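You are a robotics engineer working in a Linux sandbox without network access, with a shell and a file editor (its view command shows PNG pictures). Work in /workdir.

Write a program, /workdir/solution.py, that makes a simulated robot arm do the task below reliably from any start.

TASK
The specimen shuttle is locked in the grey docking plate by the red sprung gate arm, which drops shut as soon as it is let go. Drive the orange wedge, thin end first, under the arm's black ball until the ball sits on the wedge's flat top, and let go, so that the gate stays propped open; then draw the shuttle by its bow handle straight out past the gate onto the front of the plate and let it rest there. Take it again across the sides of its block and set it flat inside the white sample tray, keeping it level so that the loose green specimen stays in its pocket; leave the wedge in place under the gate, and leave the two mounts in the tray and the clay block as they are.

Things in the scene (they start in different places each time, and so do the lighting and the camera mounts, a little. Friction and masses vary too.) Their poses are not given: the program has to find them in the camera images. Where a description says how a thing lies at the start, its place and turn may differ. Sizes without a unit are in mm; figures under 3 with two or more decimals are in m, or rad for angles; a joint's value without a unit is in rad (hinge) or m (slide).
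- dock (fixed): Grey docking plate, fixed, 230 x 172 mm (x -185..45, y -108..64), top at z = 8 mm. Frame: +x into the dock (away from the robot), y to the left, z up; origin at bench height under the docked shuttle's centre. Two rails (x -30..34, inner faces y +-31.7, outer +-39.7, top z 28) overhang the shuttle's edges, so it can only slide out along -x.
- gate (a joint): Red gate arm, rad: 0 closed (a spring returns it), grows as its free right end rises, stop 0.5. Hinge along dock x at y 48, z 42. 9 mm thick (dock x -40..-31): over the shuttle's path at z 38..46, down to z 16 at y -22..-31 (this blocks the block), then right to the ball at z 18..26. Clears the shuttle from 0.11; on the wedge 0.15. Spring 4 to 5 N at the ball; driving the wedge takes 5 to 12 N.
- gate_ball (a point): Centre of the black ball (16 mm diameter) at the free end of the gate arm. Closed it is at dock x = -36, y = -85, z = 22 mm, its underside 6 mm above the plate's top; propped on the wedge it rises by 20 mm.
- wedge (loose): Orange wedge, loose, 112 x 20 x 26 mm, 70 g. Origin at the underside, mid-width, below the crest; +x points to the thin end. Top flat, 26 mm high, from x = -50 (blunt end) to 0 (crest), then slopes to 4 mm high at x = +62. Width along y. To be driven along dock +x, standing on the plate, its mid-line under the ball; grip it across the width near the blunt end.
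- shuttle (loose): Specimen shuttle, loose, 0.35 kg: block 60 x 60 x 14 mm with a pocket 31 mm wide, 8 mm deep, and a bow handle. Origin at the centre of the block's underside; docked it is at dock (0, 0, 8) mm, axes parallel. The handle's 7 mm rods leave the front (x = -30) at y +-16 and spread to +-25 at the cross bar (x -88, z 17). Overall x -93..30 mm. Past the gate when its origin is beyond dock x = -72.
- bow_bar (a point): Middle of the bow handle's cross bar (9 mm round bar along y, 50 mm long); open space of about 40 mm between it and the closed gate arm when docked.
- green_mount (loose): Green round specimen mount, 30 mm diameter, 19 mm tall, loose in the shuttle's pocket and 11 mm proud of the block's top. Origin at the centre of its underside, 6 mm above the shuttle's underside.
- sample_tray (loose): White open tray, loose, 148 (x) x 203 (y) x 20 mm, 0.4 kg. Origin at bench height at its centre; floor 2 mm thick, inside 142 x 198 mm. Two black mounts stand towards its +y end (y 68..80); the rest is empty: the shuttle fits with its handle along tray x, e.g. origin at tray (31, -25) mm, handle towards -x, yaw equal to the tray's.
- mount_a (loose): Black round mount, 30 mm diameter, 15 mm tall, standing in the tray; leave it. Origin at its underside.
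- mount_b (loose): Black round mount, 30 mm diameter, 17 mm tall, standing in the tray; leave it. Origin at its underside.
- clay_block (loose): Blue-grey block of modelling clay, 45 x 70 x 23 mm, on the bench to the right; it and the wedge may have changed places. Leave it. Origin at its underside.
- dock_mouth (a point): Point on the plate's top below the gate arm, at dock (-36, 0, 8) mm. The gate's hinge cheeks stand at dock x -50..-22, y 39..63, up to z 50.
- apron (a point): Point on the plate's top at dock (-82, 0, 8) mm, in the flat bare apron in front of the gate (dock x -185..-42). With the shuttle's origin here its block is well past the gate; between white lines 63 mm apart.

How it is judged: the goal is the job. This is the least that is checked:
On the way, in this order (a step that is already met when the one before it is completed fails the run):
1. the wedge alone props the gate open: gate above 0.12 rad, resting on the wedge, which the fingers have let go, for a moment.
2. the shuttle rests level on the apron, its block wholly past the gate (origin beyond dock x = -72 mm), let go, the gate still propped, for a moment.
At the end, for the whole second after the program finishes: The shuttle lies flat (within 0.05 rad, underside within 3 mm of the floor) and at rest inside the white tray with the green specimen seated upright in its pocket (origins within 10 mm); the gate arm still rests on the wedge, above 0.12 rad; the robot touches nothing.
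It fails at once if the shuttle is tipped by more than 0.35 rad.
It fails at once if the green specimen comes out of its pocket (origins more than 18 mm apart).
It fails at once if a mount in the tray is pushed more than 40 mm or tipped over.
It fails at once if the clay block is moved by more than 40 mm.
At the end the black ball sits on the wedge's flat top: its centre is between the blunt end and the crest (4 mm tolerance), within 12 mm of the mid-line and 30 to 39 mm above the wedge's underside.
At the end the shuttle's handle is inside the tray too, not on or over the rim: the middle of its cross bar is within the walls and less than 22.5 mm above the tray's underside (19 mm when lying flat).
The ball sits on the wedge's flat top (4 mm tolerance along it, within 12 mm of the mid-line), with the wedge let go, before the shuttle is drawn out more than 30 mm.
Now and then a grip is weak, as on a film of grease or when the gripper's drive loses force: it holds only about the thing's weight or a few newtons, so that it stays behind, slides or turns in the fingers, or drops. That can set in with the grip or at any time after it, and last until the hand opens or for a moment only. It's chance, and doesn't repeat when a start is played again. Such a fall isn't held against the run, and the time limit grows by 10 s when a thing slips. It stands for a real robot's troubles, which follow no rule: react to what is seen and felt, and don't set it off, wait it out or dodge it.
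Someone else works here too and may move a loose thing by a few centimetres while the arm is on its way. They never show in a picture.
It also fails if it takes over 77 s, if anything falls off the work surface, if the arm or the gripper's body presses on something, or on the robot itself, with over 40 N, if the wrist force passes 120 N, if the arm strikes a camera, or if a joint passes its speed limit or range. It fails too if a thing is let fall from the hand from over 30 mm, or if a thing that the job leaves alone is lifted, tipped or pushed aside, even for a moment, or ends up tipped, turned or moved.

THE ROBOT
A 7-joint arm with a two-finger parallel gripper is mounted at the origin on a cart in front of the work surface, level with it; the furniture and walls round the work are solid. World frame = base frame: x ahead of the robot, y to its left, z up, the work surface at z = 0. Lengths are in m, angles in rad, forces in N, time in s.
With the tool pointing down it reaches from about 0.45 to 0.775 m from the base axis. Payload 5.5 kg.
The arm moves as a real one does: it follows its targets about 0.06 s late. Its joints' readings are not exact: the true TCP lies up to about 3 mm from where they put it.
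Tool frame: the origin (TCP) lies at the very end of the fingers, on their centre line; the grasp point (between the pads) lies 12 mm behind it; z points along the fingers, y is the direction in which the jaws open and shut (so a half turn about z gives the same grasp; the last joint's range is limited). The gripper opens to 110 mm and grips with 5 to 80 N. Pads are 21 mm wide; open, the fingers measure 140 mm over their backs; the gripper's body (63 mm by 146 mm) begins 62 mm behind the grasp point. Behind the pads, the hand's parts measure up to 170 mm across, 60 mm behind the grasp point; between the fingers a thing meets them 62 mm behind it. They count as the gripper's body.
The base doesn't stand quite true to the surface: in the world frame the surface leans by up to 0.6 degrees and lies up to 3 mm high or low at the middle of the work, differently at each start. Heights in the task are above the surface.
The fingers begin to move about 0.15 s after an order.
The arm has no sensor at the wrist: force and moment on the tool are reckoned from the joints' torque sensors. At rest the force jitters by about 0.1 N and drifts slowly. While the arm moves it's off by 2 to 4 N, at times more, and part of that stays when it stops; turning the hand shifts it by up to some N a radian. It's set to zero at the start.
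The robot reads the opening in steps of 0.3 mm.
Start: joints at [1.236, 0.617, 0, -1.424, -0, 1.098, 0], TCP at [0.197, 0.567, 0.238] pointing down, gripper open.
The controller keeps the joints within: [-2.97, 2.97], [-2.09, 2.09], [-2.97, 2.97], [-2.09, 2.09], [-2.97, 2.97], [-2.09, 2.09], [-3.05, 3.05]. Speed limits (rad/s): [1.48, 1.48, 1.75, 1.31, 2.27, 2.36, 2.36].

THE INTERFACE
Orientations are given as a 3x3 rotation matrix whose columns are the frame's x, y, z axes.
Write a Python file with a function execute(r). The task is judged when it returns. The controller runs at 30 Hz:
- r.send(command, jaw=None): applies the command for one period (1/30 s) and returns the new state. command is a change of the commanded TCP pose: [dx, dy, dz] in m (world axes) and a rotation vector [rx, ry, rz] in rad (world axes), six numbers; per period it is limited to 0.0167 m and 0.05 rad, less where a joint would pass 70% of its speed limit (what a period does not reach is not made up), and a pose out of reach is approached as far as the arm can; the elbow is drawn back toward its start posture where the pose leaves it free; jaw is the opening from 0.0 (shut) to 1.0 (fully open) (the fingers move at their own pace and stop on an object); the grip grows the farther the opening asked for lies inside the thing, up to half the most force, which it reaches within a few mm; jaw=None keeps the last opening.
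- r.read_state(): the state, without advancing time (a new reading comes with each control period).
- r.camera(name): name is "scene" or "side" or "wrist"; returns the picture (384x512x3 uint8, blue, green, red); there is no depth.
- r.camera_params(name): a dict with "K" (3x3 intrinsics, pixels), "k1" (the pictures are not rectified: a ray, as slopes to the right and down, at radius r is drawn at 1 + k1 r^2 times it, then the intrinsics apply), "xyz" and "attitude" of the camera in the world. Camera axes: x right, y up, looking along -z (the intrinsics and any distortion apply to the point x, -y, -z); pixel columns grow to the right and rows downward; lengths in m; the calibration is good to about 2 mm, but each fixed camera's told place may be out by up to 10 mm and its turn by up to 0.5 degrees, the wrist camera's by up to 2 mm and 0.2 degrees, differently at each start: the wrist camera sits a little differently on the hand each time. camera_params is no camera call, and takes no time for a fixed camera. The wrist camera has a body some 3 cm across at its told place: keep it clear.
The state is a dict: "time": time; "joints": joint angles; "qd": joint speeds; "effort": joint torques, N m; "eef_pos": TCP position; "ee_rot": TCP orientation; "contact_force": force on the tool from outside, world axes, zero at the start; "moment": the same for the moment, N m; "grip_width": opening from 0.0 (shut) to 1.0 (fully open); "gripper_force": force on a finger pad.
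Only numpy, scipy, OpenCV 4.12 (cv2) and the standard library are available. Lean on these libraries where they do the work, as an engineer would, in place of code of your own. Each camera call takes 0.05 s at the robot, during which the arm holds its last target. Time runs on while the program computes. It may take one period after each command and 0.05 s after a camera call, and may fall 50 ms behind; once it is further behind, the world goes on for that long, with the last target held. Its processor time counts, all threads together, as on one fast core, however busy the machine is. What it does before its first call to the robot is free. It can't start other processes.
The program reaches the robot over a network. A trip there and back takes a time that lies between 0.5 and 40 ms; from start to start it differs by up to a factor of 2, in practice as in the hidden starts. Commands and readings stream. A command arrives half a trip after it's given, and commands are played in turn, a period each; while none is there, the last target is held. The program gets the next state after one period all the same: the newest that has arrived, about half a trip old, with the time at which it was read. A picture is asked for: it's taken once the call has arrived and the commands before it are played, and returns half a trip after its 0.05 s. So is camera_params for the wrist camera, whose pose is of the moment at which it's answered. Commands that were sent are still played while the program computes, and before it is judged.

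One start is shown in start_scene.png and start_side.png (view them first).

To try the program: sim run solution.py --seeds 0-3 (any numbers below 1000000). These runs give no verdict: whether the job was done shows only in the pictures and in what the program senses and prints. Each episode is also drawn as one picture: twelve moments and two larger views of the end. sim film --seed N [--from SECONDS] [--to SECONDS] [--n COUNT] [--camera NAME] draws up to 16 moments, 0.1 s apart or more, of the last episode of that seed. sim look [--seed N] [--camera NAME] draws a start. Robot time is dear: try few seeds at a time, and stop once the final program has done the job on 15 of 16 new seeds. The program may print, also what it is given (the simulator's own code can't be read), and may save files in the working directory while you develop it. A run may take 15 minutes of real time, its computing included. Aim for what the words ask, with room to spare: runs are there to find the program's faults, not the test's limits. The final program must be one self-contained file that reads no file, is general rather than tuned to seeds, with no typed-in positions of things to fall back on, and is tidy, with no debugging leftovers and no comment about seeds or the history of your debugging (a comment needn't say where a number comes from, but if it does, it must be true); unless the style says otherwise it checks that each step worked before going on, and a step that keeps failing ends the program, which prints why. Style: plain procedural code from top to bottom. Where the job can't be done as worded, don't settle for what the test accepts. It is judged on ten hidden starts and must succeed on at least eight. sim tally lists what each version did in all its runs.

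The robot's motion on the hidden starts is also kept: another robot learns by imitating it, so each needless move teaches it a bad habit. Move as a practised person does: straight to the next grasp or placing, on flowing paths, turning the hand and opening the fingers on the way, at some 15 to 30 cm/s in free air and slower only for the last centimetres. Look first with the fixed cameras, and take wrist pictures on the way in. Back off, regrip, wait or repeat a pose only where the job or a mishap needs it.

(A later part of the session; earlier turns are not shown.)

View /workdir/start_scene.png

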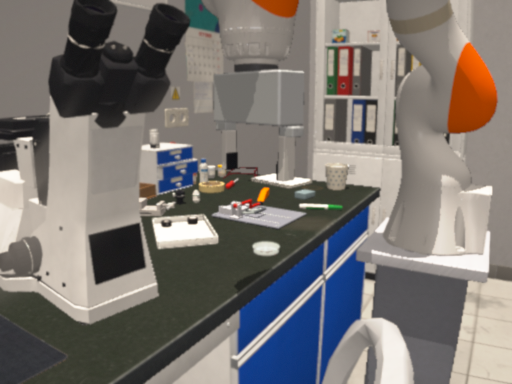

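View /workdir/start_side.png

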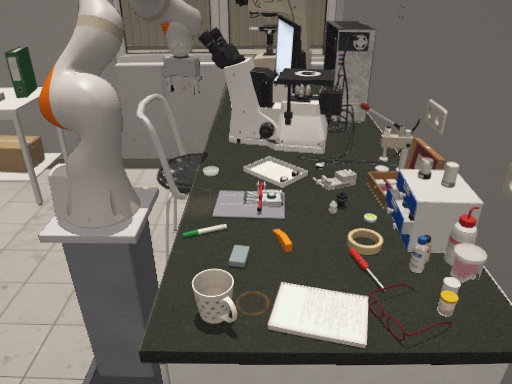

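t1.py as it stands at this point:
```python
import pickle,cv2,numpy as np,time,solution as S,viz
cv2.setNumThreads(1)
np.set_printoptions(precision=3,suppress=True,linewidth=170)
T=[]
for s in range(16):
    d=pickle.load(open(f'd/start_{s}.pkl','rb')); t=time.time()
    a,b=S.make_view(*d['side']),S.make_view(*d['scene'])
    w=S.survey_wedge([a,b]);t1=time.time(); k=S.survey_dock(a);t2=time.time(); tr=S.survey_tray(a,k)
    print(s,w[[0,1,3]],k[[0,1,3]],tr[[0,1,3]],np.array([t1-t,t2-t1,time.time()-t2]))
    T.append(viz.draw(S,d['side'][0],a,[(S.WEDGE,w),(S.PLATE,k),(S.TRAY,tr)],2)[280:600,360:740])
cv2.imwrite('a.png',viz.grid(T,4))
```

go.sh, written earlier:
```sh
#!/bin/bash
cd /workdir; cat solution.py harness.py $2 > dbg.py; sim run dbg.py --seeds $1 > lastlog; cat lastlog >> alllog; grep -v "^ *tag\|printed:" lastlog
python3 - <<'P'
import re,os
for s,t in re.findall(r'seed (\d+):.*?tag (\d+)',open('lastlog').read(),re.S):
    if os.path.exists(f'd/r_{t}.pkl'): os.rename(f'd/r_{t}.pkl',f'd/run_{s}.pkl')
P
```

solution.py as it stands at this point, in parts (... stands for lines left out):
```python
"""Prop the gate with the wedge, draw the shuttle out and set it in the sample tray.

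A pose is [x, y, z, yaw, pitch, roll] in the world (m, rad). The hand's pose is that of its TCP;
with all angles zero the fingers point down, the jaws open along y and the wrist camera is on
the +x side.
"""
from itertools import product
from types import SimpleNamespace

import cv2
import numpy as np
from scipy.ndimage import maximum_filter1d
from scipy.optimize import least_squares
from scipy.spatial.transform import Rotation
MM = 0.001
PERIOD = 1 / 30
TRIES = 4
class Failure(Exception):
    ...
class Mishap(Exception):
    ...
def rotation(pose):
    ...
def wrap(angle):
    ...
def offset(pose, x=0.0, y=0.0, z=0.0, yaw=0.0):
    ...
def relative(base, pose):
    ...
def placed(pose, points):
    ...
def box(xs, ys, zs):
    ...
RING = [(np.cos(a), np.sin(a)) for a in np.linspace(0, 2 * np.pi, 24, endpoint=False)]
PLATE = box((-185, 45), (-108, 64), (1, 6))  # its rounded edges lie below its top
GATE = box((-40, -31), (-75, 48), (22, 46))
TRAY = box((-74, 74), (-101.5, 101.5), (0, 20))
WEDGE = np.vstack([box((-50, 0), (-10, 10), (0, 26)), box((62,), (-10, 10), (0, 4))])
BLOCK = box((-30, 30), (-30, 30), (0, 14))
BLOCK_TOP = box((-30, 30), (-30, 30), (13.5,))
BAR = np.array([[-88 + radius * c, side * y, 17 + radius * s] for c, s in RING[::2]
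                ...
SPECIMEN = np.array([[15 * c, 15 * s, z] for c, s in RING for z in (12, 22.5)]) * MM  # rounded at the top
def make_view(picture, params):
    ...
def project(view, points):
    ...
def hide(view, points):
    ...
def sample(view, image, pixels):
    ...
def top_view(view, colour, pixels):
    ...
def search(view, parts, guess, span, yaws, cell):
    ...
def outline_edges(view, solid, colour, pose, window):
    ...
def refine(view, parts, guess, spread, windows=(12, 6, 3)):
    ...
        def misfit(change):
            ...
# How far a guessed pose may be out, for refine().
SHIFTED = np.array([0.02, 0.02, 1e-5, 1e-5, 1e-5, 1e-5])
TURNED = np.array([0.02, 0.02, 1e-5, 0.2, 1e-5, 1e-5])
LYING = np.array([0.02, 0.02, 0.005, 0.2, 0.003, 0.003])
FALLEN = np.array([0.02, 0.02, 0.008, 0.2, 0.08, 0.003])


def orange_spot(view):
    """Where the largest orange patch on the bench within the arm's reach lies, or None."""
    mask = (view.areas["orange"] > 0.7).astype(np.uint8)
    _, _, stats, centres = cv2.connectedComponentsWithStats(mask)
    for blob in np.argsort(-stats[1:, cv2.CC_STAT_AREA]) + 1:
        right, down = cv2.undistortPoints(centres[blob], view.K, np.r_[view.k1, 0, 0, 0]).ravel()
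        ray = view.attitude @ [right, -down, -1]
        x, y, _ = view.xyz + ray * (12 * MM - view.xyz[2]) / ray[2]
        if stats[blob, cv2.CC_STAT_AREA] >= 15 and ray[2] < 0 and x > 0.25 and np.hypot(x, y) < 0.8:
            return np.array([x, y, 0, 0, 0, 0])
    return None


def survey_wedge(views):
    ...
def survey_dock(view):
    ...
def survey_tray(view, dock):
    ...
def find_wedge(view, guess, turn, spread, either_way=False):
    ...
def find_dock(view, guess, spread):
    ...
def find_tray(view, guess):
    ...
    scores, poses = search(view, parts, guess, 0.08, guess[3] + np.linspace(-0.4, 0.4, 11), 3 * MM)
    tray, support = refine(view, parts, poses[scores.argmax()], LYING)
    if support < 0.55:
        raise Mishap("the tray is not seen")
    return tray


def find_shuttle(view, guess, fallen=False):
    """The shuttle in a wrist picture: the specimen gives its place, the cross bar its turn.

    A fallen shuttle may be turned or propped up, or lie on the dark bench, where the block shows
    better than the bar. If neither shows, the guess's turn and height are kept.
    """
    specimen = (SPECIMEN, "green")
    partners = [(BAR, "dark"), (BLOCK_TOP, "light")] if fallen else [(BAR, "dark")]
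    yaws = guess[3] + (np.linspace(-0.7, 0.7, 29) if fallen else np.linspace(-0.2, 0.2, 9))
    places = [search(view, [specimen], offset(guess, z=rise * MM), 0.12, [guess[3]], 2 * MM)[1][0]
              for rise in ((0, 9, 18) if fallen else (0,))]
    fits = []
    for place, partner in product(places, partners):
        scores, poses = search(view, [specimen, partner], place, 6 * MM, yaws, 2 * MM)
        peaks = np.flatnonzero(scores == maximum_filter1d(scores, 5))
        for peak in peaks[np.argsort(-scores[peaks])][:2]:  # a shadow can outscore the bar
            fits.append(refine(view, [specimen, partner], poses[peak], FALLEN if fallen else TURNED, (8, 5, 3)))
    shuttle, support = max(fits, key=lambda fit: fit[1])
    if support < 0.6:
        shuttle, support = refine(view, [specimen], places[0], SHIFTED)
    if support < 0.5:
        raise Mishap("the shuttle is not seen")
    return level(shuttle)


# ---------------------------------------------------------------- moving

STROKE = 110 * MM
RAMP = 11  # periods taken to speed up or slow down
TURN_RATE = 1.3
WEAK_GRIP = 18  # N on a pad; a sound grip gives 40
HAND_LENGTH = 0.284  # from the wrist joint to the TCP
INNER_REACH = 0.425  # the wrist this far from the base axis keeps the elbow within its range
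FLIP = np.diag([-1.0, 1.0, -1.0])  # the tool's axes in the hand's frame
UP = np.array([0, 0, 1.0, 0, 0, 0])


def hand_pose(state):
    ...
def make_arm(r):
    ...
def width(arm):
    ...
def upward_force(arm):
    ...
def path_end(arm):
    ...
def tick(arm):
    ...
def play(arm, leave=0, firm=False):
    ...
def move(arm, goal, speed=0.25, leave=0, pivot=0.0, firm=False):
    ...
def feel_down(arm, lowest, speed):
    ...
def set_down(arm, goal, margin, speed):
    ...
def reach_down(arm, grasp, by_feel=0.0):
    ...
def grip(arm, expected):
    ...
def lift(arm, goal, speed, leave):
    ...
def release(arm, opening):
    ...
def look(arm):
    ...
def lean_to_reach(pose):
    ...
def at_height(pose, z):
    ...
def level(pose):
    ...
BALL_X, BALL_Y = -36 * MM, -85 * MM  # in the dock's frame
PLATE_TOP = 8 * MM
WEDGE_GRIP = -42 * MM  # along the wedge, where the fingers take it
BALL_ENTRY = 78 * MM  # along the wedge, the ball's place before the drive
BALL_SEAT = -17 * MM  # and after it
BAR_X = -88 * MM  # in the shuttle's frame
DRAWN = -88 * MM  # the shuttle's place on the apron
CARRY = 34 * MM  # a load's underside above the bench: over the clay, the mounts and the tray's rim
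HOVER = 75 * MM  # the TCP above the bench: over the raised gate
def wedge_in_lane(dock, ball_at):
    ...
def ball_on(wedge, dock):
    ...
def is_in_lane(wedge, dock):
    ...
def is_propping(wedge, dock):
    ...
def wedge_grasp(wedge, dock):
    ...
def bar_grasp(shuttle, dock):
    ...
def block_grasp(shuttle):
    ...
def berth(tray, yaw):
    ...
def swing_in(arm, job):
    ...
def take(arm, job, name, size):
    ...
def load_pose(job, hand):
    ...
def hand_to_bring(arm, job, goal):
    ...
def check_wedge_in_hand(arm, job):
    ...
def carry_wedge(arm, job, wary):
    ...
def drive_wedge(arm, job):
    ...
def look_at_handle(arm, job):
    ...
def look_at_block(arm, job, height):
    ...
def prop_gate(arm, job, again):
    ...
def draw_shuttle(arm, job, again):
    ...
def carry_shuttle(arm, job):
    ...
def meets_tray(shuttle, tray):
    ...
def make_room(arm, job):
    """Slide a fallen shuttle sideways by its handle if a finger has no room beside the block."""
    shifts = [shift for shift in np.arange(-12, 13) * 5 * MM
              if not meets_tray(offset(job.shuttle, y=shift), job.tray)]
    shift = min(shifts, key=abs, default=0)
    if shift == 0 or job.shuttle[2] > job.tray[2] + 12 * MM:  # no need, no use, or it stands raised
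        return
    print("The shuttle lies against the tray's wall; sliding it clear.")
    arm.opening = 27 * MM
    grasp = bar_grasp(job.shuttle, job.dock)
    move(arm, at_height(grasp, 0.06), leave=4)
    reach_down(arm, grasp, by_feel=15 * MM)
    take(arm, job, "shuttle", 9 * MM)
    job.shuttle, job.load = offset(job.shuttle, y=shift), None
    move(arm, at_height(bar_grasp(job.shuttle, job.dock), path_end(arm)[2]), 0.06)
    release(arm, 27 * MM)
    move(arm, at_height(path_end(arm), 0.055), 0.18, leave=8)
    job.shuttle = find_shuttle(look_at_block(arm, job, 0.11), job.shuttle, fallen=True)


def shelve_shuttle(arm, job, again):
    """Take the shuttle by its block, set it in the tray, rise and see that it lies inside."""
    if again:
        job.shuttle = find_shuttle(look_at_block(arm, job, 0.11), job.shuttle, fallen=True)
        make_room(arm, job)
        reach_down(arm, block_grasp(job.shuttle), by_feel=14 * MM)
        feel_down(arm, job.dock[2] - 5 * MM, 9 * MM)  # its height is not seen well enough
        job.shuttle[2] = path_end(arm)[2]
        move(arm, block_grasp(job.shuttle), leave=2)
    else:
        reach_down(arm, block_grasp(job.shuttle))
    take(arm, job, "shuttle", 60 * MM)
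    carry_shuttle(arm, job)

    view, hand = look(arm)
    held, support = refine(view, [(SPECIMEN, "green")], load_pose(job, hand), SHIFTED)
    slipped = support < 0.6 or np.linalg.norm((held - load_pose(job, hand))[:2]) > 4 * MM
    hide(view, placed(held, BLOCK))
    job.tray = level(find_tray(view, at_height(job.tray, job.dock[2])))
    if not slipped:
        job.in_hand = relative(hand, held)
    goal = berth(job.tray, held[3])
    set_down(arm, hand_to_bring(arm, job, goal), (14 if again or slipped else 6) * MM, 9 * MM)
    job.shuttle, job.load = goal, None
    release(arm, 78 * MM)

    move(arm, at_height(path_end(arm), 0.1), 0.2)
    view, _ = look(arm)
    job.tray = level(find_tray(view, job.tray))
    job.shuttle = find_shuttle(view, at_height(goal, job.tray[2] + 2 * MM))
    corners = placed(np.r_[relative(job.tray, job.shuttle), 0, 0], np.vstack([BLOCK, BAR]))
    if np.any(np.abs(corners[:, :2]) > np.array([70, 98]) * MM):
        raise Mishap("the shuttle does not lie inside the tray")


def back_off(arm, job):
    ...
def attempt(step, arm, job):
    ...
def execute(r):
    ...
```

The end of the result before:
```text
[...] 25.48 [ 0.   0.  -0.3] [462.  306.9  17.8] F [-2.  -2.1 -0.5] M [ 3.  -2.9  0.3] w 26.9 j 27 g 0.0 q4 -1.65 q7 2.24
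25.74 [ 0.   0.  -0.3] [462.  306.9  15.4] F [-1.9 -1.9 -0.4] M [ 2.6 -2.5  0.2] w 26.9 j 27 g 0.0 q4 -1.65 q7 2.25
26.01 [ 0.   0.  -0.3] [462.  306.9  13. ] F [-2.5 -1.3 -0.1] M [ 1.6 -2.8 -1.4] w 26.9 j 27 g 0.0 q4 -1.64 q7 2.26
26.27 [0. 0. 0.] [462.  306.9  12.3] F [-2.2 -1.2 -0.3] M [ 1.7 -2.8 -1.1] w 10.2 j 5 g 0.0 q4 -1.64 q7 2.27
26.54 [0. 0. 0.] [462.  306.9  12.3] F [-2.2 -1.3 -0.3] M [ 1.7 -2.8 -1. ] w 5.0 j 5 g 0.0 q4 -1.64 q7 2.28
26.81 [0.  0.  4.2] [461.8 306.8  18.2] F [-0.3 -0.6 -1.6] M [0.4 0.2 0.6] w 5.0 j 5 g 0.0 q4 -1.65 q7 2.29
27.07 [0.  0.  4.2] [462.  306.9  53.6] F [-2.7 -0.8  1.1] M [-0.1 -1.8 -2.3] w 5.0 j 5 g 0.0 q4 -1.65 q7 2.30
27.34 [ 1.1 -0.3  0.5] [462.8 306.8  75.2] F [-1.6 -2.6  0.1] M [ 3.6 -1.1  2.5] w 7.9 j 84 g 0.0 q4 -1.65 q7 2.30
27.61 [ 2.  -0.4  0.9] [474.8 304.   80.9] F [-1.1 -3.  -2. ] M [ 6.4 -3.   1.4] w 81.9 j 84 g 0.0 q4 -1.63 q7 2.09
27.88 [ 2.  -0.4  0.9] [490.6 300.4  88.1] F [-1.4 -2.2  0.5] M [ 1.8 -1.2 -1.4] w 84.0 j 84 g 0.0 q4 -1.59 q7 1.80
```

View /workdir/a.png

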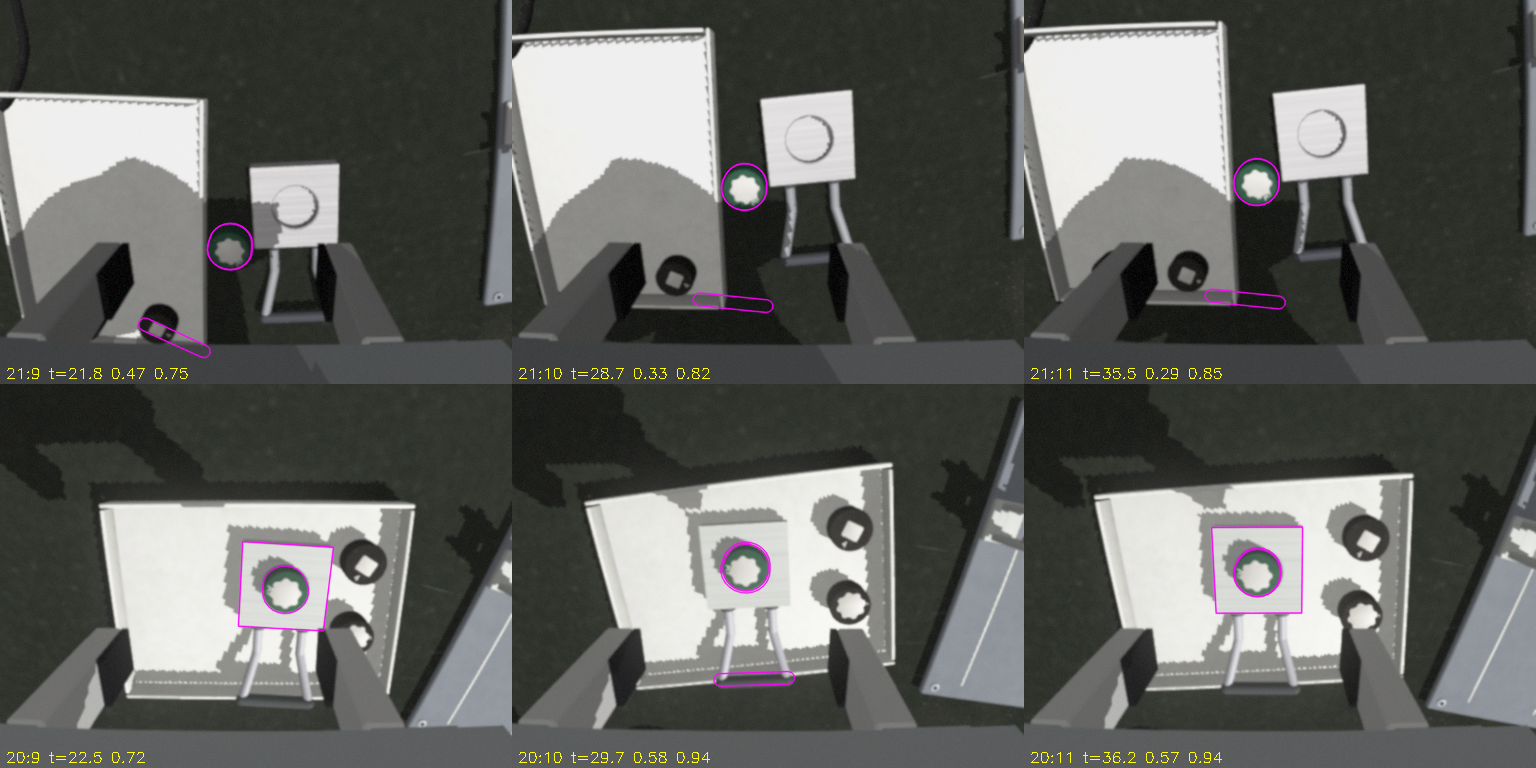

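```bash
cd /workdir; python3 - <<'E'
s=open('solution.py').read()
def rep(a,b):
    global s
    assert s.count(a)==1,(s.count(a),a); s=s.replace(a,b)
def between(a,b,new):
    global s
    i=s.index(a); j=s.index(b,i); s=s[:i]+new+s[j:]
between("def find_shuttle","# ------",'''def find_shuttle(view, guess, fallen=False):
    """The shuttle in a wrist picture: the specimen gives its place, the cross bar its turn.

    A fallen shuttle may be turned further, or lie on the dark bench, where the block shows
    better than the bar. If neither shows, the guess's turn is kept.
    """
    specimen = (SPECIMEN, "green")
    partners = [(BAR, "dark"), (BLOCK_TOP, "light")] if fallen else [(BAR, "dark")]
    yaws = guess[3] + (np.linspace(-0.7, 0.7, 29) if fallen else np.linspace(-0.2, 0.2, 9))
    place = search(view, [specimen], guess, 0.12, [guess[3]], 2 * MM)[1][0]
    fits = []
    for partner in partners:
        scores, poses = search(view, [specimen, partner], place, 6 * MM, yaws, 2 * MM)
        peaks = np.flatnonzero(scores == maximum_filter1d(scores, 5))
        for peak in peaks[np.argsort(-scores[peaks])][:2]:  # a shadow can outscore the bar
            fits.append(refine(view, [specimen, partner], poses[peak], TURNED, (8, 5, 3)))
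    shuttle, support = max(fits, key=lambda fit: fit[1])
    if support < 0.6:
        shuttle, support = refine(view, [specimen], place, SHIFTED)
    if support < 0.5:
        raise Mishap("the shuttle is not seen")
    return shuttle


''')
rep("from itertools import product\n","")
between("FALLEN = ","\n\ndef orange_spot","")
rep("    if shift == 0 or job.shuttle[2] > job.tray[2] + 12 * MM:  # no need, no use, or it stands raised\n","    if shift == 0:\n")
rep("by_feel=14 * MM)\n","by_feel=18 * MM)\n")
open('solution.py','w').write(s)
E
cat solution.py
```

```text
"""Prop the gate with the wedge, draw the shuttle out and set it in the sample tray.

A pose is [x, y, z, yaw, pitch, roll] in the world (m, rad). The hand's pose is that of its TCP;
with all angles zero the fingers point down, the jaws open along y and the wrist camera is on
the +x side.
"""
from types import SimpleNamespace

import cv2
import numpy as np
from scipy.ndimage import maximum_filter1d
from scipy.optimize import least_squares
from scipy.spatial.transform import Rotation

MM = 0.001
PERIOD = 1 / 30
TRIES = 4


class Failure(Exception):
    """The job cannot go on; the message says why."""


class Mishap(Exception):
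    """One try at a step went wrong; the step may be tried again."""


# ---------------------------------------------------------------- geometry

def rotation(pose):
    return Rotation.from_euler("ZYX", pose[3:])


def wrap(angle):
    return (angle + np.pi) % (2 * np.pi) - np.pi


def offset(pose, x=0.0, y=0.0, z=0.0, yaw=0.0):
    """The pose moved along its own level axes and turned about the vertical."""
    c, s = np.cos(pose[3]), np.sin(pose[3])
    return pose + [c * x - s * y, s * x + c * y, z, yaw, 0, 0]


def relative(base, pose):
    """The (x, y, z, yaw) that offset() needs to get from base to pose."""
    c, s = np.cos(base[3]), np.sin(base[3])
    dx, dy, dz, turn = (pose - base)[:4]
    return np.array([c * dx + s * dy, c * dy - s * dx, dz, wrap(turn)])


def placed(pose, points):
    return points @ rotation(pose).as_matrix().T + pose[:3]


def box(xs, ys, zs):
    return np.array([[x, y, z] for x in xs for y in ys for z in zs]) * MM


# Convex solids in their owners' frames, given by their corners.
RING = [(np.cos(a), np.sin(a)) for a in np.linspace(0, 2 * np.pi, 24, endpoint=False)]
PLATE = box((-185, 45), (-108, 64), (1, 6))  # its rounded edges lie below its top
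GATE = box((-40, -31), (-75, 48), (22, 46))
TRAY = box((-74, 74), (-101.5, 101.5), (0, 20))
WEDGE = np.vstack([box((-50, 0), (-10, 10), (0, 26)), box((62,), (-10, 10), (0, 4))])
BLOCK = box((-30, 30), (-30, 30), (0, 14))
BLOCK_TOP = box((-30, 30), (-30, 30), (13.5,))
BAR = np.array([[-88 + radius * c, side * y, 17 + radius * s] for c, s in RING[::2]
                for side in (-1, 1) for radius, y in ((4.5, 25), (3.7, 27.5), (1.6, 29.2))]) * MM
SPECIMEN = np.array([[15 * c, 15 * s, z] for c, s in RING for z in (12, 22.5)]) * MM  # rounded at the top


# ---------------------------------------------------------------- seeing

def make_view(picture, params):
    """A picture with its calibration and, for each colour that the job looks for, two maps.

    `areas` (0 to 1) say where a colour is; `shades` fall sharply at a thing's outline.
    """
    blue, green, red = cv2.split(picture.astype(np.float32))
    grey = (blue + green + red) / 3
    is_red = (red - green > 40) & (green - blue < 0.15 * (red - blue))
    orange = np.where(is_red, 0, red - blue)
    greenness = cv2.GaussianBlur(green - red, (0, 0), 1)
    green_disc = cv2.morphologyEx(greenness, cv2.MORPH_CLOSE, np.ones((45, 45)))  # fills its pale top
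    brightness = np.log(grey + 10)
    thin_dark = cv2.morphologyEx(brightness, cv2.MORPH_BLACKHAT, np.ones((27, 27)))
    areas = {"light": (brightness - np.log(60)) / 1.2, "dark": thin_dark / 0.5, "green": green_disc / 20,
             "orange": (orange - 65) / 40, "red": is_red}
    return SimpleNamespace(
        K=params["K"], k1=params["k1"], xyz=params["xyz"], attitude=params["attitude"],
        hidden=np.zeros(grey.shape, np.uint8),
        areas={colour: np.clip(area, 0, 1) for colour, area in areas.items()},
        shades={"light": 80 * brightness, "dark": -2 * grey, "orange": orange,
                "green": 3 * (green - red) - grey / 2})


def project(view, points):
    local = (points - view.xyz) @ view.attitude
    slopes = local[..., :2] * [1, -1] / np.maximum(-local[..., 2:], 0.01)
    radius2 = np.minimum((slopes ** 2).sum(-1, keepdims=True), 1.5)
    return slopes * (1 + view.k1 * radius2) * np.diag(view.K)[:2] + view.K[:2, 2]


def hide(view, points):
    """Leave out the part of the picture that a convex solid covers."""
    hull = cv2.convexHull(project(view, points).astype(np.int32))
    cv2.fillConvexPoly(view.hidden, hull, 1)
    cv2.polylines(view.hidden, [hull], True, 1, 8)


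def sample(view, image, pixels):
    """The image's values at the pixels; NaN where they are hidden or outside the picture."""
    image = np.where(view.hidden, np.float32(np.nan), image.astype(np.float32))
    return cv2.remap(image, pixels.astype(np.float32), None, cv2.INTER_LINEAR, borderValue=np.nan)


def top_view(view, colour, pixels):
    """The colour's map at the pixels, with a neutral value where it is unknown.

    Lightness changes with shade and exposure, so it counts only against its surroundings.
    """
    top = sample(view, view.areas[colour], pixels)
    if colour != "light":
        return np.nan_to_num(top, nan=0.3)
    known = cv2.blur(np.isfinite(top).astype(np.float32), (15, 15))
    return np.nan_to_num(top - cv2.blur(np.nan_to_num(top), (15, 15)) / np.maximum(known, 1e-3))


def search(view, parts, guess, span, yaws, cell):
    """Match the parts' silhouettes against a top view of the picture, within span of the guess.

    parts is a list of (solid, colour). Returns each yaw's best score (at most 1) and pose.
    """
    height = guess[2] + parts[0][0][:, 2].mean()
    outlines = []
    for yaw in yaws:
        outlines.append([])
        for solid, _ in parts:
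            rays = placed(np.r_[guess[:3], yaw, guess[4:]], solid) - view.xyz
            cast = view.xyz + rays * (height - view.xyz[2]) / rays[:, 2:]
            outlines[-1].append((cast - guess[:3])[:, :2] / cell)
    half = int(max(np.abs(corners).max() for row in outlines for corners in row)) + 5
    reach = int(span / cell)
    steps = np.arange(-half - reach, half + reach + 1) * cell
    x, y = np.meshgrid(guess[0] + steps, guess[1] + steps)
    pixels = project(view, np.dstack([x, y, np.full_like(x, height)]))
    tops = [top_view(view, colour, pixels) for _, colour in parts]
    band = np.ones((7, 7))
    scores, poses = [], []
    for yaw, row in zip(yaws, outlines):
        match = 0
        for top, corners in zip(tops, row):
            inside = np.zeros((2 * half + 1, 2 * half + 1), np.float32)
            hull = cv2.convexHull(np.round((corners + half) * 16).astype(np.int32))
            cv2.fillConvexPoly(inside, hull, 1, shift=4)
            inner, outer = inside - cv2.erode(inside, band), cv2.dilate(inside, band) - inside
            template = inner / inner.sum() - outer / outer.sum()
            match = match + cv2.matchTemplate(top, template, cv2.TM_CCORR) / len(parts)
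        _, score, _, (column, line) = cv2.minMaxLoc(match)
        scores.append(score)
        shift = (np.array([column, line]) - reach) * cell
        poses.append(np.r_[guess[:2] + shift, guess[2], yaw, guess[4:]])
    return np.array(scores), np.array(poses)


def outline_edges(view, solid, colour, pose, window):
    """Points on the solid's visible outline, their outward normals and the edge found near each.

    The edge is given as a pixel, NaN where there is none within the window.
    """
    corners = project(view, placed(pose, solid))
    order = cv2.convexHull(corners.astype(np.float32), returnPoints=False).ravel()
    points, normals = [], []
    for a, b in zip(order, np.roll(order, -1)):
        side = corners[b] - corners[a]
        length = np.hypot(*side)
        count = int(np.clip(length / 4, 1, 40))
        share = (np.arange(count)[:, None] + 0.5) / count
        points.append(solid[a] + share * (solid[b] - solid[a]))
        normals.append(np.tile([side[1] / length, -side[0] / length], (count, 1)))
    points, normals = np.vstack(points), np.vstack(normals)
    pixels = project(view, placed(pose, points))
    steps = np.arange(-window - 1, window + 2)
    profiles = sample(view, view.shades[colour], pixels[:, None] + steps[:, None] * normals[:, None])
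    drop = profiles[:, :-2] - profiles[:, 2:]
    visible = np.isfinite(drop[:, window - 2:window + 3]).all(1)
    drop = np.nan_to_num(drop)
    peak = (drop * np.exp(-0.5 * (steps[1:-1] / window) ** 2))[:, 1:-1].argmax(1) + 1
    before, at, after = (drop[np.arange(len(drop)), peak + k] for k in (-1, 0, 1))
    fraction = np.clip(0.5 * (after - before) / np.maximum(2 * at - before - after, 1e-3), -1, 1)
    distance = np.where(at > 14, peak - window + fraction, np.nan)
    edges = pixels + distance[:, None] * normals
    return points[visible], normals[visible], edges[visible]


def refine(view, parts, guess, spread, windows=(12, 6, 3)):
    """Fit the parts' outlines to the picture's edges; spread says how far to trust the guess.

    Bright things look a little fatter than they are, so a seventh unknown widens the outline.
    Returns the pose and how well the worst part's visible outline lies on edges, from 0 to 1.
    """
    pose, change = guess, np.zeros(7)
    for window in windows:
        found = [outline_edges(view, solid, colour, pose, window) for solid, colour in parts]
        points, normals, edges = (np.vstack(column) for column in zip(*found))
        seen = np.isfinite(edges[:, 0])
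        if seen.sum() < 12:
            return guess, 0.0

        def misfit(change):
            pixels = project(view, placed(guess + change[:6] * spread, points[seen]))
            gaps = ((pixels - edges[seen]) * normals[seen]).sum(1) + 0.5 * change[6]
            return np.r_[np.arcsinh(gaps * 4 / window), change]  # far edges count for little

        fit = least_squares(misfit, change, method="lm", ftol=1e-4, max_nfev=80)
        change = fit.x
        pose = guess + change[:6] * spread
    closeness = np.zeros(len(points))
    closeness[seen] = np.exp(-0.5 * fit.fun[:-7] ** 2)
    by_part = np.split(closeness, np.cumsum([len(part[0]) for part in found])[:-1])
    return pose, min(part.sum() / max(len(part), 8) for part in by_part)


# How far a guessed pose may be out, for refine().
SHIFTED = np.array([0.02, 0.02, 1e-5, 1e-5, 1e-5, 1e-5])
TURNED = np.array([0.02, 0.02, 1e-5, 0.2, 1e-5, 1e-5])
LYING = np.array([0.02, 0.02, 0.005, 0.2, 0.003, 0.003])


def orange_spot(view):
    """Where the largest orange patch on the bench within the arm's reach lies, or None."""
    mask = (view.areas["orange"] > 0.7).astype(np.uint8)
    _, _, stats, centres = cv2.connectedComponentsWithStats(mask)
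    for blob in np.argsort(-stats[1:, cv2.CC_STAT_AREA]) + 1:
        right, down = cv2.undistortPoints(centres[blob], view.K, np.r_[view.k1, 0, 0, 0]).ravel()
        ray = view.attitude @ [right, -down, -1]
        x, y, _ = view.xyz + ray * (12 * MM - view.xyz[2]) / ray[2]
        if stats[blob, cv2.CC_STAT_AREA] >= 15 and ray[2] < 0 and x > 0.25 and np.hypot(x, y) < 0.8:
            return np.array([x, y, 0, 0, 0, 0])
    return None


def survey_wedge(views):
    """The wedge's rough pose from the fixed cameras; the steepest view comes first."""
    yaws = np.radians(np.arange(0, 360, 6))
    spots = [(view, orange_spot(view)) for view in views]
    matches = [search(view, [(WEDGE, "orange")], spot, 0.04, yaws, 2.5 * MM)
               for view, spot in spots if spot is not None]
    if not matches:
        raise Failure("the fixed cameras do not show the wedge")
    best = sum(scores ** 3 for scores, _ in matches).argmax()
    clear = [poses for scores, poses in matches if scores[best] > 0.45]
    return clear[0][best] if clear else max(matches, key=lambda match: match[0][best])[1][best]


def survey_dock(view):
    middle = np.array([0.62, 0, 0, 0, 0, 0])
    scores, poses = search(view, [(PLATE, "light"), (GATE, "red")], middle, 0.25,
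                           np.radians(np.arange(-24, 25, 4)), 5 * MM)
    dock, support = refine(view, [(PLATE, "light")], poses[scores.argmax()], TURNED, (6, 4, 3))
    if support < 0.4:
        raise Failure("the side camera does not show the dock")
    return dock


def survey_tray(view, dock):
    """The tray's rough pose, to the left of the dock, with the mounts at its +y end."""
    hide(view, placed(dock, PLATE))
    scores, poses = search(view, [(TRAY, "light")], offset(dock, -0.08, 0.3), 0.22,
                           np.radians(np.arange(0, 180, 6)), 6 * MM)
    tray, support = refine(view, [(TRAY, "light")], poses[scores.argmax()], TURNED, (6, 4, 3))
    if support < 0.4:
        raise Failure("the side camera does not show the tray")
    strip = box(range(-58, 59, 2), range(56, 90, 2), (13,))
    ends = [tray, offset(tray, yaw=np.pi)]
    greys = [sample(view, view.shades["light"], project(view, placed(end, strip))[None]) for end in ends]
    return ends[np.argmin([np.nanpercentile(grey, 4) for grey in greys])]


def find_wedge(view, guess, turn, spread, either_way=False):
    """The wedge in a wrist picture, near the guess and turned from it by up to `turn`."""
    parts = [(WEDGE, "orange")]
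    scores, poses = search(view, parts, guess, 0.09, guess[3] + np.arange(-turn, turn + 0.01, 0.1), 2.5 * MM)
    wedge, support = refine(view, parts, poses[scores.argmax()], spread)
    if either_way:  # from above its two ends look much alike
        other, other_support = refine(view, parts, offset(poses[scores.argmax()], 12 * MM, yaw=np.pi), spread)
        if other_support > support + 0.05:
            wedge, support = other, other_support
    if support < 0.55:
        raise Mishap("the wedge is not seen standing upright")
    return wedge


def find_dock(view, guess, spread):
    dock, support = refine(view, [(PLATE, "light")], guess, spread, (20, 8, 3))
    if support < 0.5:
        raise Mishap("the dock is not seen")
    return dock


def find_tray(view, guess):
    parts = [(TRAY, "light")]
    scores, poses = search(view, parts, guess, 0.08, guess[3] + np.linspace(-0.4, 0.4, 11), 3 * MM)
    tray, support = refine(view, parts, poses[scores.argmax()], LYING)
    if support < 0.55:
        raise Mishap("the tray is not seen")
    return tray


def find_shuttle(view, guess, fallen=False):
    """The shuttle in a wrist picture: the specimen gives its place, the cross bar its turn.

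    A fallen shuttle may be turned further, or lie on the dark bench, where the block shows
    better than the bar. If neither shows, the guess's turn is kept.
    """
    specimen = (SPECIMEN, "green")
    partners = [(BAR, "dark"), (BLOCK_TOP, "light")] if fallen else [(BAR, "dark")]
    yaws = guess[3] + (np.linspace(-0.7, 0.7, 29) if fallen else np.linspace(-0.2, 0.2, 9))
    place = search(view, [specimen], guess, 0.12, [guess[3]], 2 * MM)[1][0]
    fits = []
    for partner in partners:
        scores, poses = search(view, [specimen, partner], place, 6 * MM, yaws, 2 * MM)
        peaks = np.flatnonzero(scores == maximum_filter1d(scores, 5))
        for peak in peaks[np.argsort(-scores[peaks])][:2]:  # a shadow can outscore the bar
            fits.append(refine(view, [specimen, partner], poses[peak], TURNED, (8, 5, 3)))
    shuttle, support = max(fits, key=lambda fit: fit[1])
< truncated lines 327-506 >
...[3] = wrap(shortfall[3])
    if np.linalg.norm(shortfall[:3]) > 5 * MM or np.linalg.norm(shortfall[3:]) > 0.04:
        arm.sent[-6:] = [pose + shortfall for pose in arm.sent[-6:]]  # a limit held the arm back
    hand = arm.sent[-3]  # the arm follows two periods behind
    view = make_view(picture, dict(arm.lens, xyz=placed(hand, arm.lens["xyz"]),
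                                   attitude=rotation(hand).as_matrix() @ arm.lens["attitude"]))
    hide(view, placed(hand, box((-32, 32), (-85, 85), (88, 92))))
    for side in (-1, 1):
        inner = side * width(arm) / MM / 2
        hide(view, placed(hand, box((-10, 10), (inner, inner + side * 15), (1, 72))))
    return view, hand


def lean_to_reach(pose):
    """How far the wrist must lean outward for the TCP to get this close to the base."""
    return 1.1 * max(0.0, INNER_REACH - np.hypot(*pose[:2])) / HAND_LENGTH


def at_height(pose, z):
    return np.r_[pose[:2], z, pose[3:]]


def level(pose):
    return np.r_[pose[:4], 0, 0]


# ---------------------------------------------------------------- the job

BALL_X, BALL_Y = -36 * MM, -85 * MM  # in the dock's frame
PLATE_TOP = 8 * MM
WEDGE_GRIP = -42 * MM  # along the wedge, where the fingers take it
BALL_ENTRY = 78 * MM  # along the wedge, the ball's place before the drive
BALL_SEAT = -17 * MM  # and after it
BAR_X = -88 * MM  # in the shuttle's frame
DRAWN = -88 * MM  # the shuttle's place on the apron
CARRY = 34 * MM  # a load's underside above the bench: over the clay, the mounts and the tray's rim
HOVER = 75 * MM  # the TCP above the bench: over the raised gate


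def wedge_in_lane(dock, ball_at):
    """The wedge's pose on the plate with the ball at the given place along its mid-line."""
    return offset(dock, BALL_X - ball_at, BALL_Y, PLATE_TOP)


def ball_on(wedge, dock):
    """The ball's place along and across the wedge, and the wedge's turn off the lane."""
    along, across, _, turn = relative(wedge, offset(dock, BALL_X, BALL_Y))
    return along, across, turn


def is_in_lane(wedge, dock):
    along, across, turn = ball_on(wedge, dock)
    return along < 0.1 and abs(across) < 8 * MM and abs(turn) < 0.2


def is_propping(wedge, dock):
    along, across, _ = ball_on(wedge, dock)
    return -42 * MM < along < -6 * MM and abs(across) < 6 * MM


def wedge_grasp(wedge, dock):
    """The hand's pose near the blunt end, its turn kept within the last joint's range."""
    lean = lean_to_reach(offset(wedge_in_lane(dock, BALL_ENTRY), WEDGE_GRIP))
    hand = offset(wedge, WEDGE_GRIP - 0.02 * lean, z=14.5 * MM)  # high enough to miss a pen beside it
    bearing = np.arctan2(hand[1], hand[0])
    hand[3:] = bearing + np.clip(wrap(hand[3] - bearing), -2.98, 2.98), lean, 0
    return hand


def bar_grasp(shuttle, dock):
    """The hand's pose with one finger inside the bow and the camera on the wedge's side."""
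    lean = lean_to_reach(offset(dock, DRAWN + BAR_X))
    return np.r_[offset(shuttle, BAR_X - 0.5 * MM - 0.01 * lean, 0, 7 * MM, -np.pi / 2)[:4], 0, -lean]


def block_grasp(shuttle):
    """The hand's pose across the block's sides, near the shuttle's centre of mass."""
    return np.r_[offset(shuttle, -10 * MM, z=4 * MM)[:4], 0, 0]


def berth(tray, yaw):
    """The shuttle's pose in the middle of the tray's free floor, square to it and nearest to yaw.

    The block never faces the mounts: the camera could see neither end wall of the tray then.
    """
    turn = min(wrap(tray[3] + np.radians([0, 180, 270]) - yaw), key=abs)
    return offset(offset(tray, 0, -23 * MM, 2 * MM, yaw + turn - tray[3]), 31.5 * MM)


def swing_in(arm, job):
    """Head for the wedge by way of the dock, and measure the dock in passing."""
    start, grasp = path_end(arm), wedge_grasp(job.wedge, job.dock)
    arm.opening = 42 * MM
    move(arm, np.r_[0.49, job.dock[1], 0.17, (start + 0.68 * (grasp - start))[3:]], 0.28, leave=4)
    view, _ = look(arm)
    scores, poses = search(view, [(PLATE, "light")], job.dock, 0.06,
                           job.dock[3] + np.linspace(-0.06, 0.06, 3), 4 * MM)
    dock = find_dock(view, poses[scores.argmax()], TURNED)
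    error = np.r_[(dock - job.dock)[:2], 0, 0, 0, 0]  # the side camera's, so much the same for all
    job.dock, job.wedge, job.tray = dock, job.wedge + error, job.tray + error
    job.shuttle = offset(dock, z=PLATE_TOP)


def take(arm, job, name, size):
    """Grip the named thing and note where it lies in the hand."""
    grip(arm, size)
    job.load, job.in_hand = name, relative(path_end(arm), getattr(job, name))


def load_pose(job, hand):
    return offset(level(hand), *job.in_hand)


def hand_to_bring(arm, job, goal):
    """The hand's pose that brings its load to the goal."""
    hand = path_end(arm)
    return np.r_[offset(goal, *relative(load_pose(job, hand), hand))[:4], hand[4:]]


def check_wedge_in_hand(arm, job):
    """See that the wedge is still as it was gripped; returns the view with the wedge left out."""
    view, hand = look(arm)
    expected = load_pose(job, hand)
    wedge, support = refine(view, [(WEDGE, "orange")], expected, LYING)
    if support < 0.7 or np.abs(wedge - expected)[:3].max() > 8 * MM:
        raise Mishap("the wedge has slipped in the fingers")
    job.in_hand = relative(hand, at_height(wedge, expected[2]))
    hide(view, placed(wedge, WEDGE))
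    return view


def carry_wedge(arm, job, wary):
    """Lift the gripped wedge, bring it to the lane and stand it on the plate before the ball."""
    along, across, _, _ = relative(job.dock, job.wedge)
    on_plate = along > PLATE[:, 0].min() and across > PLATE[:, 1].min()
    job.dock[2] = job.wedge[2] - on_plate * PLATE_TOP
    lift(arm, offset(path_end(arm), z=CARRY), 0.15, leave=4)
    check_wedge_in_hand(arm, job)
    entry = at_height(wedge_in_lane(job.dock, BALL_ENTRY), job.dock[2] + CARRY)
    move(arm, hand_to_bring(arm, job, entry), 0.2, leave=4, pivot=48 * MM)
    job.dock = find_dock(check_wedge_in_hand(arm, job), job.dock, TURNED * [1, 1, 1, 0.01, 1, 1])
    set_down(arm, hand_to_bring(arm, job, wedge_in_lane(job.dock, BALL_ENTRY)),
             (12 if wary else 3) * MM, 5.5 * MM)


def drive_wedge(arm, job):
    """Push the gripped wedge under the ball and let go; if it stays behind, take it again."""
    for _ in range(TRIES):
        seated = at_height(wedge_in_lane(job.dock, BALL_SEAT), load_pose(job, path_end(arm))[2])
        overreach = max(0.0, -job.in_hand[0] - WEDGE_GRIP - 2 * MM)  # keeps the fingers off the ball
        arm.ride = np.median(arm.forces[-30:], axis=0)[2] + 8
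        move(arm, hand_to_bring(arm, job, offset(seated, -overreach)), 0.08, firm=True)
        job.wedge, job.load = load_pose(job, path_end(arm)), None
        release(arm, 36 * MM)
        job.wedge = find_wedge(look(arm)[0], job.wedge, 0.2, TURNED)
        if is_propping(job.wedge, job.dock):
            return
        if not is_in_lane(job.wedge, job.dock):
            break
        print("The wedge stayed behind; taking it again.")
        move(arm, at_height(wedge_grasp(job.wedge, job.dock), path_end(arm)[2]), 0.15, leave=2)
        take(arm, job, "wedge", 20 * MM)
    raise Mishap("the ball is not on the wedge's flat")


def look_at_handle(arm, job):
    arm.opening = 27 * MM
    move(arm, at_height(bar_grasp(job.shuttle, job.dock), HOVER), leave=4)
    view, _ = look(arm)
    job.dock = level(find_dock(view, job.dock, LYING))
    job.shuttle = find_shuttle(view, at_height(job.shuttle, job.dock[2] + PLATE_TOP))
    return view


def look_at_block(arm, job, height):
    arm.opening = 84 * MM
    move(arm, at_height(block_grasp(job.shuttle), height), leave=4)
    return look(arm)[0]


def prop_gate(arm, job, again):
    """Fetch the wedge and drive it under the ball; the hand ends above the shuttle's handle."""
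    arm.opening = 42 * MM
    for _ in range(TRIES):  # a wedge far from where it was expected gets a closer look
        hover = at_height(wedge_grasp(job.wedge, job.dock), 0.1)
        move(arm, hover, 0.28, leave=2)
        view, _ = look(arm)
        job.wedge = level(find_wedge(view, job.wedge, np.pi / 2 if again else 0.6, LYING, either_way=True))
        grasp = wedge_grasp(job.wedge, job.dock)
        if np.linalg.norm((grasp - hover)[:2]) < 0.06 and abs(grasp[3] - hover[3]) < 1:
            break
    reach_down(arm, grasp, by_feel=again * 7 * MM)
    job.wedge[3] = grasp[3]  # the jaws square it up
    take(arm, job, "wedge", 20 * MM)
    if not is_in_lane(job.wedge, job.dock):
        carry_wedge(arm, job, wary=again)
    drive_wedge(arm, job)
    move(arm, at_height(offset(path_end(arm), -5 * MM), HOVER), 0.18, leave=8)
    view = look_at_handle(arm, job)
    job.wedge = find_wedge(view, at_height(job.wedge, job.dock[2] + PLATE_TOP), 0.2, TURNED)
    if not is_propping(job.wedge, job.dock):
        raise Mishap("the wedge did not stay under the ball")


def draw_shuttle(arm, job, again):
    """Draw the shuttle onto the apron and let go; the hand ends above its block."""
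    if again:
        look_at_handle(arm, job)
    reach_down(arm, bar_grasp(job.shuttle, job.dock))
    take(arm, job, "shuttle", 9 * MM)
    arm.ride = upward_force(arm) + 8
    apron = offset(job.dock, DRAWN, z=PLATE_TOP)
    move(arm, bar_grasp(apron, job.dock), 0.1)
    job.shuttle, job.load = apron, None
    release(arm, 27 * MM)
    move(arm, at_height(path_end(arm), 0.055), 0.18, leave=8)
    job.shuttle = find_shuttle(look_at_block(arm, job, HOVER), apron)
    if relative(job.dock, job.shuttle)[0] > -76 * MM:
        raise Mishap("the shuttle is not past the gate")


def carry_shuttle(arm, job):
    """Lift the gripped shuttle and carry it, level and low, to above its berth in the tray."""
    height = max(job.dock[2] + CARRY, job.shuttle[2] + 20 * MM)
    along, across, _, _ = relative(job.dock, job.shuttle)
    if across < 0.09:  # the gate's hinge stands between here and the tray
        clear = min(along, DRAWN - 6 * MM)
        lifted = at_height(offset(job.dock, clear, across), height)
        lift(arm, hand_to_bring(arm, job, lifted), 0.1, leave=6)
        move(arm, hand_to_bring(arm, job, offset(lifted, -4 * MM, 0.115 - across)), 0.2, leave=RAMP - 1)
    else:
        lift(arm, hand_to_bring(arm, job, at_height(job.shuttle, height)), 0.1, leave=3)
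    move(arm, hand_to_bring(arm, job, at_height(berth(job.tray, job.shuttle[3]), height)), 0.2, leave=4)


def meets_tray(shuttle, tray):
    """Whether the open fingers, or the block between them, would meet the tray's walls or mounts."""
    strip = box((-22, 2), range(-59, 60, 2), (0,))
    x, y, _ = placed(np.r_[relative(tray, shuttle), 0, 0], strip).T / MM
    on_tray = (np.abs(x) < 76) & (np.abs(y) < 104)
    on_free_floor = (np.abs(x) < 69) & (y > -97) & (y < 53)
    return np.any(on_tray & ~on_free_floor)


def make_room(arm, job):
    """Slide a fallen shuttle sideways by its handle if a finger has no room beside the block."""
    shifts = [shift for shift in np.arange(-12, 13) * 5 * MM
              if not meets_tray(offset(job.shuttle, y=shift), job.tray)]
    shift = min(shifts, key=abs, default=0)
    if shift == 0:
        return
    print("The shuttle lies against the tray's wall; sliding it clear.")
    arm.opening = 27 * MM
    grasp = bar_grasp(job.shuttle, job.dock)
    move(arm, at_height(grasp, 0.06), leave=4)
    reach_down(arm, grasp, by_feel=15 * MM)
    take(arm, job, "shuttle", 9 * MM)
    job.shuttle, job.load = offset(job.shuttle, y=shift), None
    move(arm, at_height(bar_grasp(job.shuttle, job.dock), path_end(arm)[2]), 0.06)
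    release(arm, 27 * MM)
    move(arm, at_height(path_end(arm), 0.055), 0.18, leave=8)
    job.shuttle = find_shuttle(look_at_block(arm, job, 0.11), job.shuttle, fallen=True)


def shelve_shuttle(arm, job, again):
    """Take the shuttle by its block, set it in the tray, rise and see that it lies inside."""
    if again:
        job.shuttle = find_shuttle(look_at_block(arm, job, 0.11), job.shuttle, fallen=True)
        make_room(arm, job)
        reach_down(arm, block_grasp(job.shuttle), by_feel=18 * MM)
        feel_down(arm, job.dock[2] - 5 * MM, 9 * MM)  # its height is not seen well enough
        job.shuttle[2] = path_end(arm)[2]
        move(arm, block_grasp(job.shuttle), leave=2)
    else:
        reach_down(arm, block_grasp(job.shuttle))
    take(arm, job, "shuttle", 60 * MM)
    carry_shuttle(arm, job)

    view, hand = look(arm)
    held, support = refine(view, [(SPECIMEN, "green")], load_pose(job, hand), SHIFTED)
    slipped = support < 0.6 or np.linalg.norm((held - load_pose(job, hand))[:2]) > 4 * MM
    hide(view, placed(held, BLOCK))
    job.tray = level(find_tray(view, at_height(job.tray, job.dock[2])))
    if not slipped:
        job.in_hand = relative(hand, held)
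    goal = berth(job.tray, held[3])
    set_down(arm, hand_to_bring(arm, job, goal), (14 if again or slipped else 6) * MM, 9 * MM)
    job.shuttle, job.load = goal, None
    release(arm, 78 * MM)

    move(arm, at_height(path_end(arm), 0.1), 0.2)
    view, _ = look(arm)
    job.tray = level(find_tray(view, job.tray))
    job.shuttle = find_shuttle(view, at_height(goal, job.tray[2] + 2 * MM))
    corners = placed(np.r_[relative(job.tray, job.shuttle), 0, 0], np.vstack([BLOCK, BAR]))
    if np.any(np.abs(corners[:, :2]) > np.array([70, 98]) * MM):
        raise Mishap("the shuttle does not lie inside the tray")


def back_off(arm, job):
    """After a mishap: stop, put down what is still held, let go and rise clear."""
    held, arm.held, arm.ride = arm.held, None, np.inf
    for _ in range(len(arm.steps) + 3):
        tick(arm)
    if held and width(arm) > held - 2 * MM:
        feel_down(arm, job.dock[2] + 3 * MM, 9 * MM)
    if job.load:
        setattr(job, job.load, at_height(load_pose(job, path_end(arm)), job.dock[2] + 4 * MM))
        job.load = None
    if arm.opening < width(arm) or held:
        release(arm, width(arm) + 20 * MM)
    move(arm, at_height(path_end(arm), max(path_end(arm)[2], HOVER)), 0.15, leave=5)


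def attempt(step, arm, job):
    for count in range(TRIES):
        try:
            return step(arm, job, again=count > 0)
        except Mishap as mishap:
            print(f"{step.__name__}: {mishap}.")
            back_off(arm, job)
    raise Failure(f"{step.__name__} failed {TRIES} times")


def execute(r):
    cv2.setNumThreads(1)
    side, scene = (make_view(r.camera(name), r.camera_params(name)) for name in ("side", "scene"))
    try:
        wedge = survey_wedge([side, scene])
        dock = survey_dock(side)
        tray = survey_tray(side, dock)
        job = SimpleNamespace(dock=dock, wedge=wedge, tray=tray, shuttle=None, load=None, in_hand=None)
        arm = make_arm(r)
        swing_in(arm, job)
        attempt(prop_gate, arm, job)
        attempt(draw_shuttle, arm, job)
        attempt(shelve_shuttle, arm, job)
        print("Done: the gate is propped and the shuttle lies in the tray.")
    except (Failure, Mishap) as reason:
        print(f"Stopped: {reason}.")
```

```bash
cd /workdir; python3 - <<'E'
s=open('solution.py').read()
def rep(a,b):
    global s
    assert s.count(a)==1,(s.count(a),a); s=s.replace(a,b)
def between(a,b,new):
    global s
    i=s.index(a); j=s.index(b,i); old=s[i:j]; s=s[:i]+new+s[j:]; return old
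blk=between("def at_height","# -------","")
rep("def placed(",blk+"def placed(")
blk=between("# How far a guessed","def orange_spot","")
rep("def make_view(",blk.replace("for refine().","for refine(): in place only, in turn too, in height too.")+"def make_view(")
between("def wedge_grasp","def bar_grasp",'''def wedge_grasp(arm, job):
    """The hand's pose near the blunt end, high enough to miss a pen that lies beside it.

    The last joint cannot quite make a half turn. There the hand goes on the way it is turning
    and stops a little short, and the jaws square the wedge up.
    """
    lean = lean_to_reach(offset(wedge_in_lane(job.dock, BALL_ENTRY), WEDGE_GRIP))
    hand = offset(job.wedge, WEDGE_GRIP - 0.02 * lean, z=14.5 * MM)
    bearing = np.arctan2(hand[1], hand[0])
    turn = wrap(hand[3] - bearing)
    if abs(turn) > MOST_TURN:
        turn = np.copysign(MOST_TURN, path_end(arm)[3] - bearing)
    return np.r_[hand[:3], bearing + turn, lean, 0]


''')
s=s.replace("wedge_grasp(job.wedge, job.dock)","wedge_grasp(arm, job)")
rep("TURN_RATE = 1.3\n","TURN_RATE = 1.3\nMOST_TURN = 2.98  # of the hand, from the arm's own bearing\n")
rep('''    job.wedge[3] = grasp[3]  # the jaws square it up
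''','''    squared = offset(level(grasp), relative(grasp, job.wedge)[0])  # as the closing jaws leave it
    job.wedge = at_height(squared, job.wedge[2])
''')
s=s.replace("arm.opening = 42 * MM","arm.opening = WEDGE_OPENING").replace("release(arm, 36 * MM)","release(arm, WEDGE_OPENING)")
s=s.replace("arm.opening = 27 * MM","arm.opening = BAR_OPENING").replace("release(arm, 27 * MM)","release(arm, BAR_OPENING)")
rep("CARRY = 34","WEDGE_OPENING, BAR_OPENING = 37 * MM, 27 * MM\nCARRY = 34")
rep('''def survey_dock(view):
    middle = np.array([0.62, 0, 0, 0, 0, 0])
    scores, poses = search(view, [(PLATE, "light"), (GATE, "red")], middle, 0.25,''','''def survey_dock(view):
    """The dock's rough pose, sought over the whole reach in front of the robot."""
    mid_reach = np.array([0.61, 0, 0, 0, 0, 0])
    scores, poses = search(view, [(PLATE, "light"), (GATE, "red")], mid_reach, 0.25,''')
rep("offset(dock, -0.08, 0.3), 0.22","offset(dock, -0.08, 0.32), 0.24")
rep('''    job.dock = find_dock(check_wedge_in_hand(arm, job), job.dock, TURNED * [1, 1, 1, 0.01, 1, 1])
''','''    job.dock = find_dock(check_wedge_in_hand(arm, job), job.dock, SHIFTED)
''')
rep("on_plate * PLATE_TOP\n","on_plate * PLATE_TOP  # the bench's height, as the wedge gives it\n")
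rep('''        job = SimpleNamespace(dock=dock''','''        # What is known of each thing's pose, the name of the thing held and its place in the hand.
        job = SimpleNamespace(dock=dock''')
rep('''def attempt(step, arm, job):
''','''def attempt(step, arm, job):
    """Do a step, backing off and trying again after each mishap."""
''')
open('solution.py','w').write(s)
E
awk 'length>110' solution.py; python3 t1.py | cut -c1-76; sed -i 's/j==16 and/j in (15,16) and/' f_weak.py; ./go.sh 3 f_weak.py; (echo _AT=22; cat f_sh.py) > f1.py; ./go.sh 25 f1.py
```

```text
0 [ 0.559 -0.212  5.969] [ 0.663 -0.053 -0.117] [0.612 0.214 2.789] [0.103 0
1 [ 0.528 -0.251  4.817] [ 0.66  -0.039  0.098] [0.598 0.256 0.278] [0.097 0
2 [ 0.671 -0.195  0.314] [ 0.679  0.042 -0.086] [ 0.576  0.28  -0.048] [0.09
3 [ 0.492 -0.25   2.513] [0.632 0.005 0.03 ] [0.517 0.322 5.289] [0.094 0.02
4 [ 0.429 -0.379  4.294] [ 0.662 -0.013 -0.1  ] [0.519 0.25  2.94 ] [0.094 0
5 [ 0.512 -0.2    5.864] [ 0.604  0.061 -0.043] [0.515 0.25  1.523] [0.093 0
6 [ 0.513 -0.202  2.409] [ 0.653 -0.007 -0.028] [0.539 0.307 0.761] [0.093 0
7 [ 0.526 -0.283  2.304] [ 0.629  0.06  -0.053] [0.515 0.322 0.605] [0.092 0
8 [ 0.49  -0.191  4.084] [0.558 0.047 0.071] [0.492 0.248 0.127] [0.093 0.02
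9 [ 0.629 -0.248  5.236] [0.591 0.031 0.07 ] [0.606 0.238 1.484] [0.093 0.01
10 [ 0.513 -0.285  4.503] [ 0.651  0.01  -0.088] [0.537 0.278 0.457] [0.094 
11 [ 0.422 -0.298  2.827] [ 0.693 -0.112 -0.096] [0.55  0.245 3.068] [0.094 
12 [ 0.54  -0.199  2.618] [ 0.649  0.052 -0.059] [0.588 0.328 5.646] [0.093 
13 [ 0.607 -0.243  6.074] [ 0.586  0.056 -0.062] [0.599 0.325 2.808] [0.093 
14 [ 0.371 -0.322  1.78 ] [ 0.607 -0.14   0.105] [0.584 0.207 0.985] [0.095 
15 [ 0.429 -0.165  4.294] [ 0.633  0.096 -0.109] [0.476 0.373 0.015] [0.092 
seed 3: ran (31.25 s, 0.36 s of it while the program computed)
  peaks (forces smoothed over 0.04 s; joint_speed as a share of its limit): {'wrist_N': 19.87, 'joint_speed': 0.53}; upsets: ['wedge was moved 25 mm at 2.9 s']
    The grip gave way; gripping again.
    The wedge stayed behind; taking it again.
    The wedge stayed behind; taking it again.
    The grip gave way; gripping again.
    Done: the gate is propped and the shuttle lies in the tray.
seed 3 drawn, picture: /workdir/pics/film_64_3.png
1 run
seed 25: ran (63.16 s, 1.04 s of it while the program computed)
  peaks (forces smoothed over 0.04 s; joint_speed as a share of its limit): {'wrist_N': 30.37, 'joint_speed': 0.51}
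    shelve_shuttle: the fingers lost their hold.
    The shuttle lies against the tray's wall; sliding it clear.
    shelve_shuttle: the fingers closed to 62 mm, not 60 mm.
    The shuttle lies against the tray's wall; sliding it clear.
    shelve_shuttle: the fingers closed to 62 mm, not 60 mm.
    The shuttle lies against the tray's wall; sliding it clear.
    shelve_shuttle: the fingers closed to 62 mm, not 60 mm.
    Stopped: shelve_shuttle failed 4 times.
seed 25 drawn, picture: /workdir/pics/film_65_25.png
1 run
```

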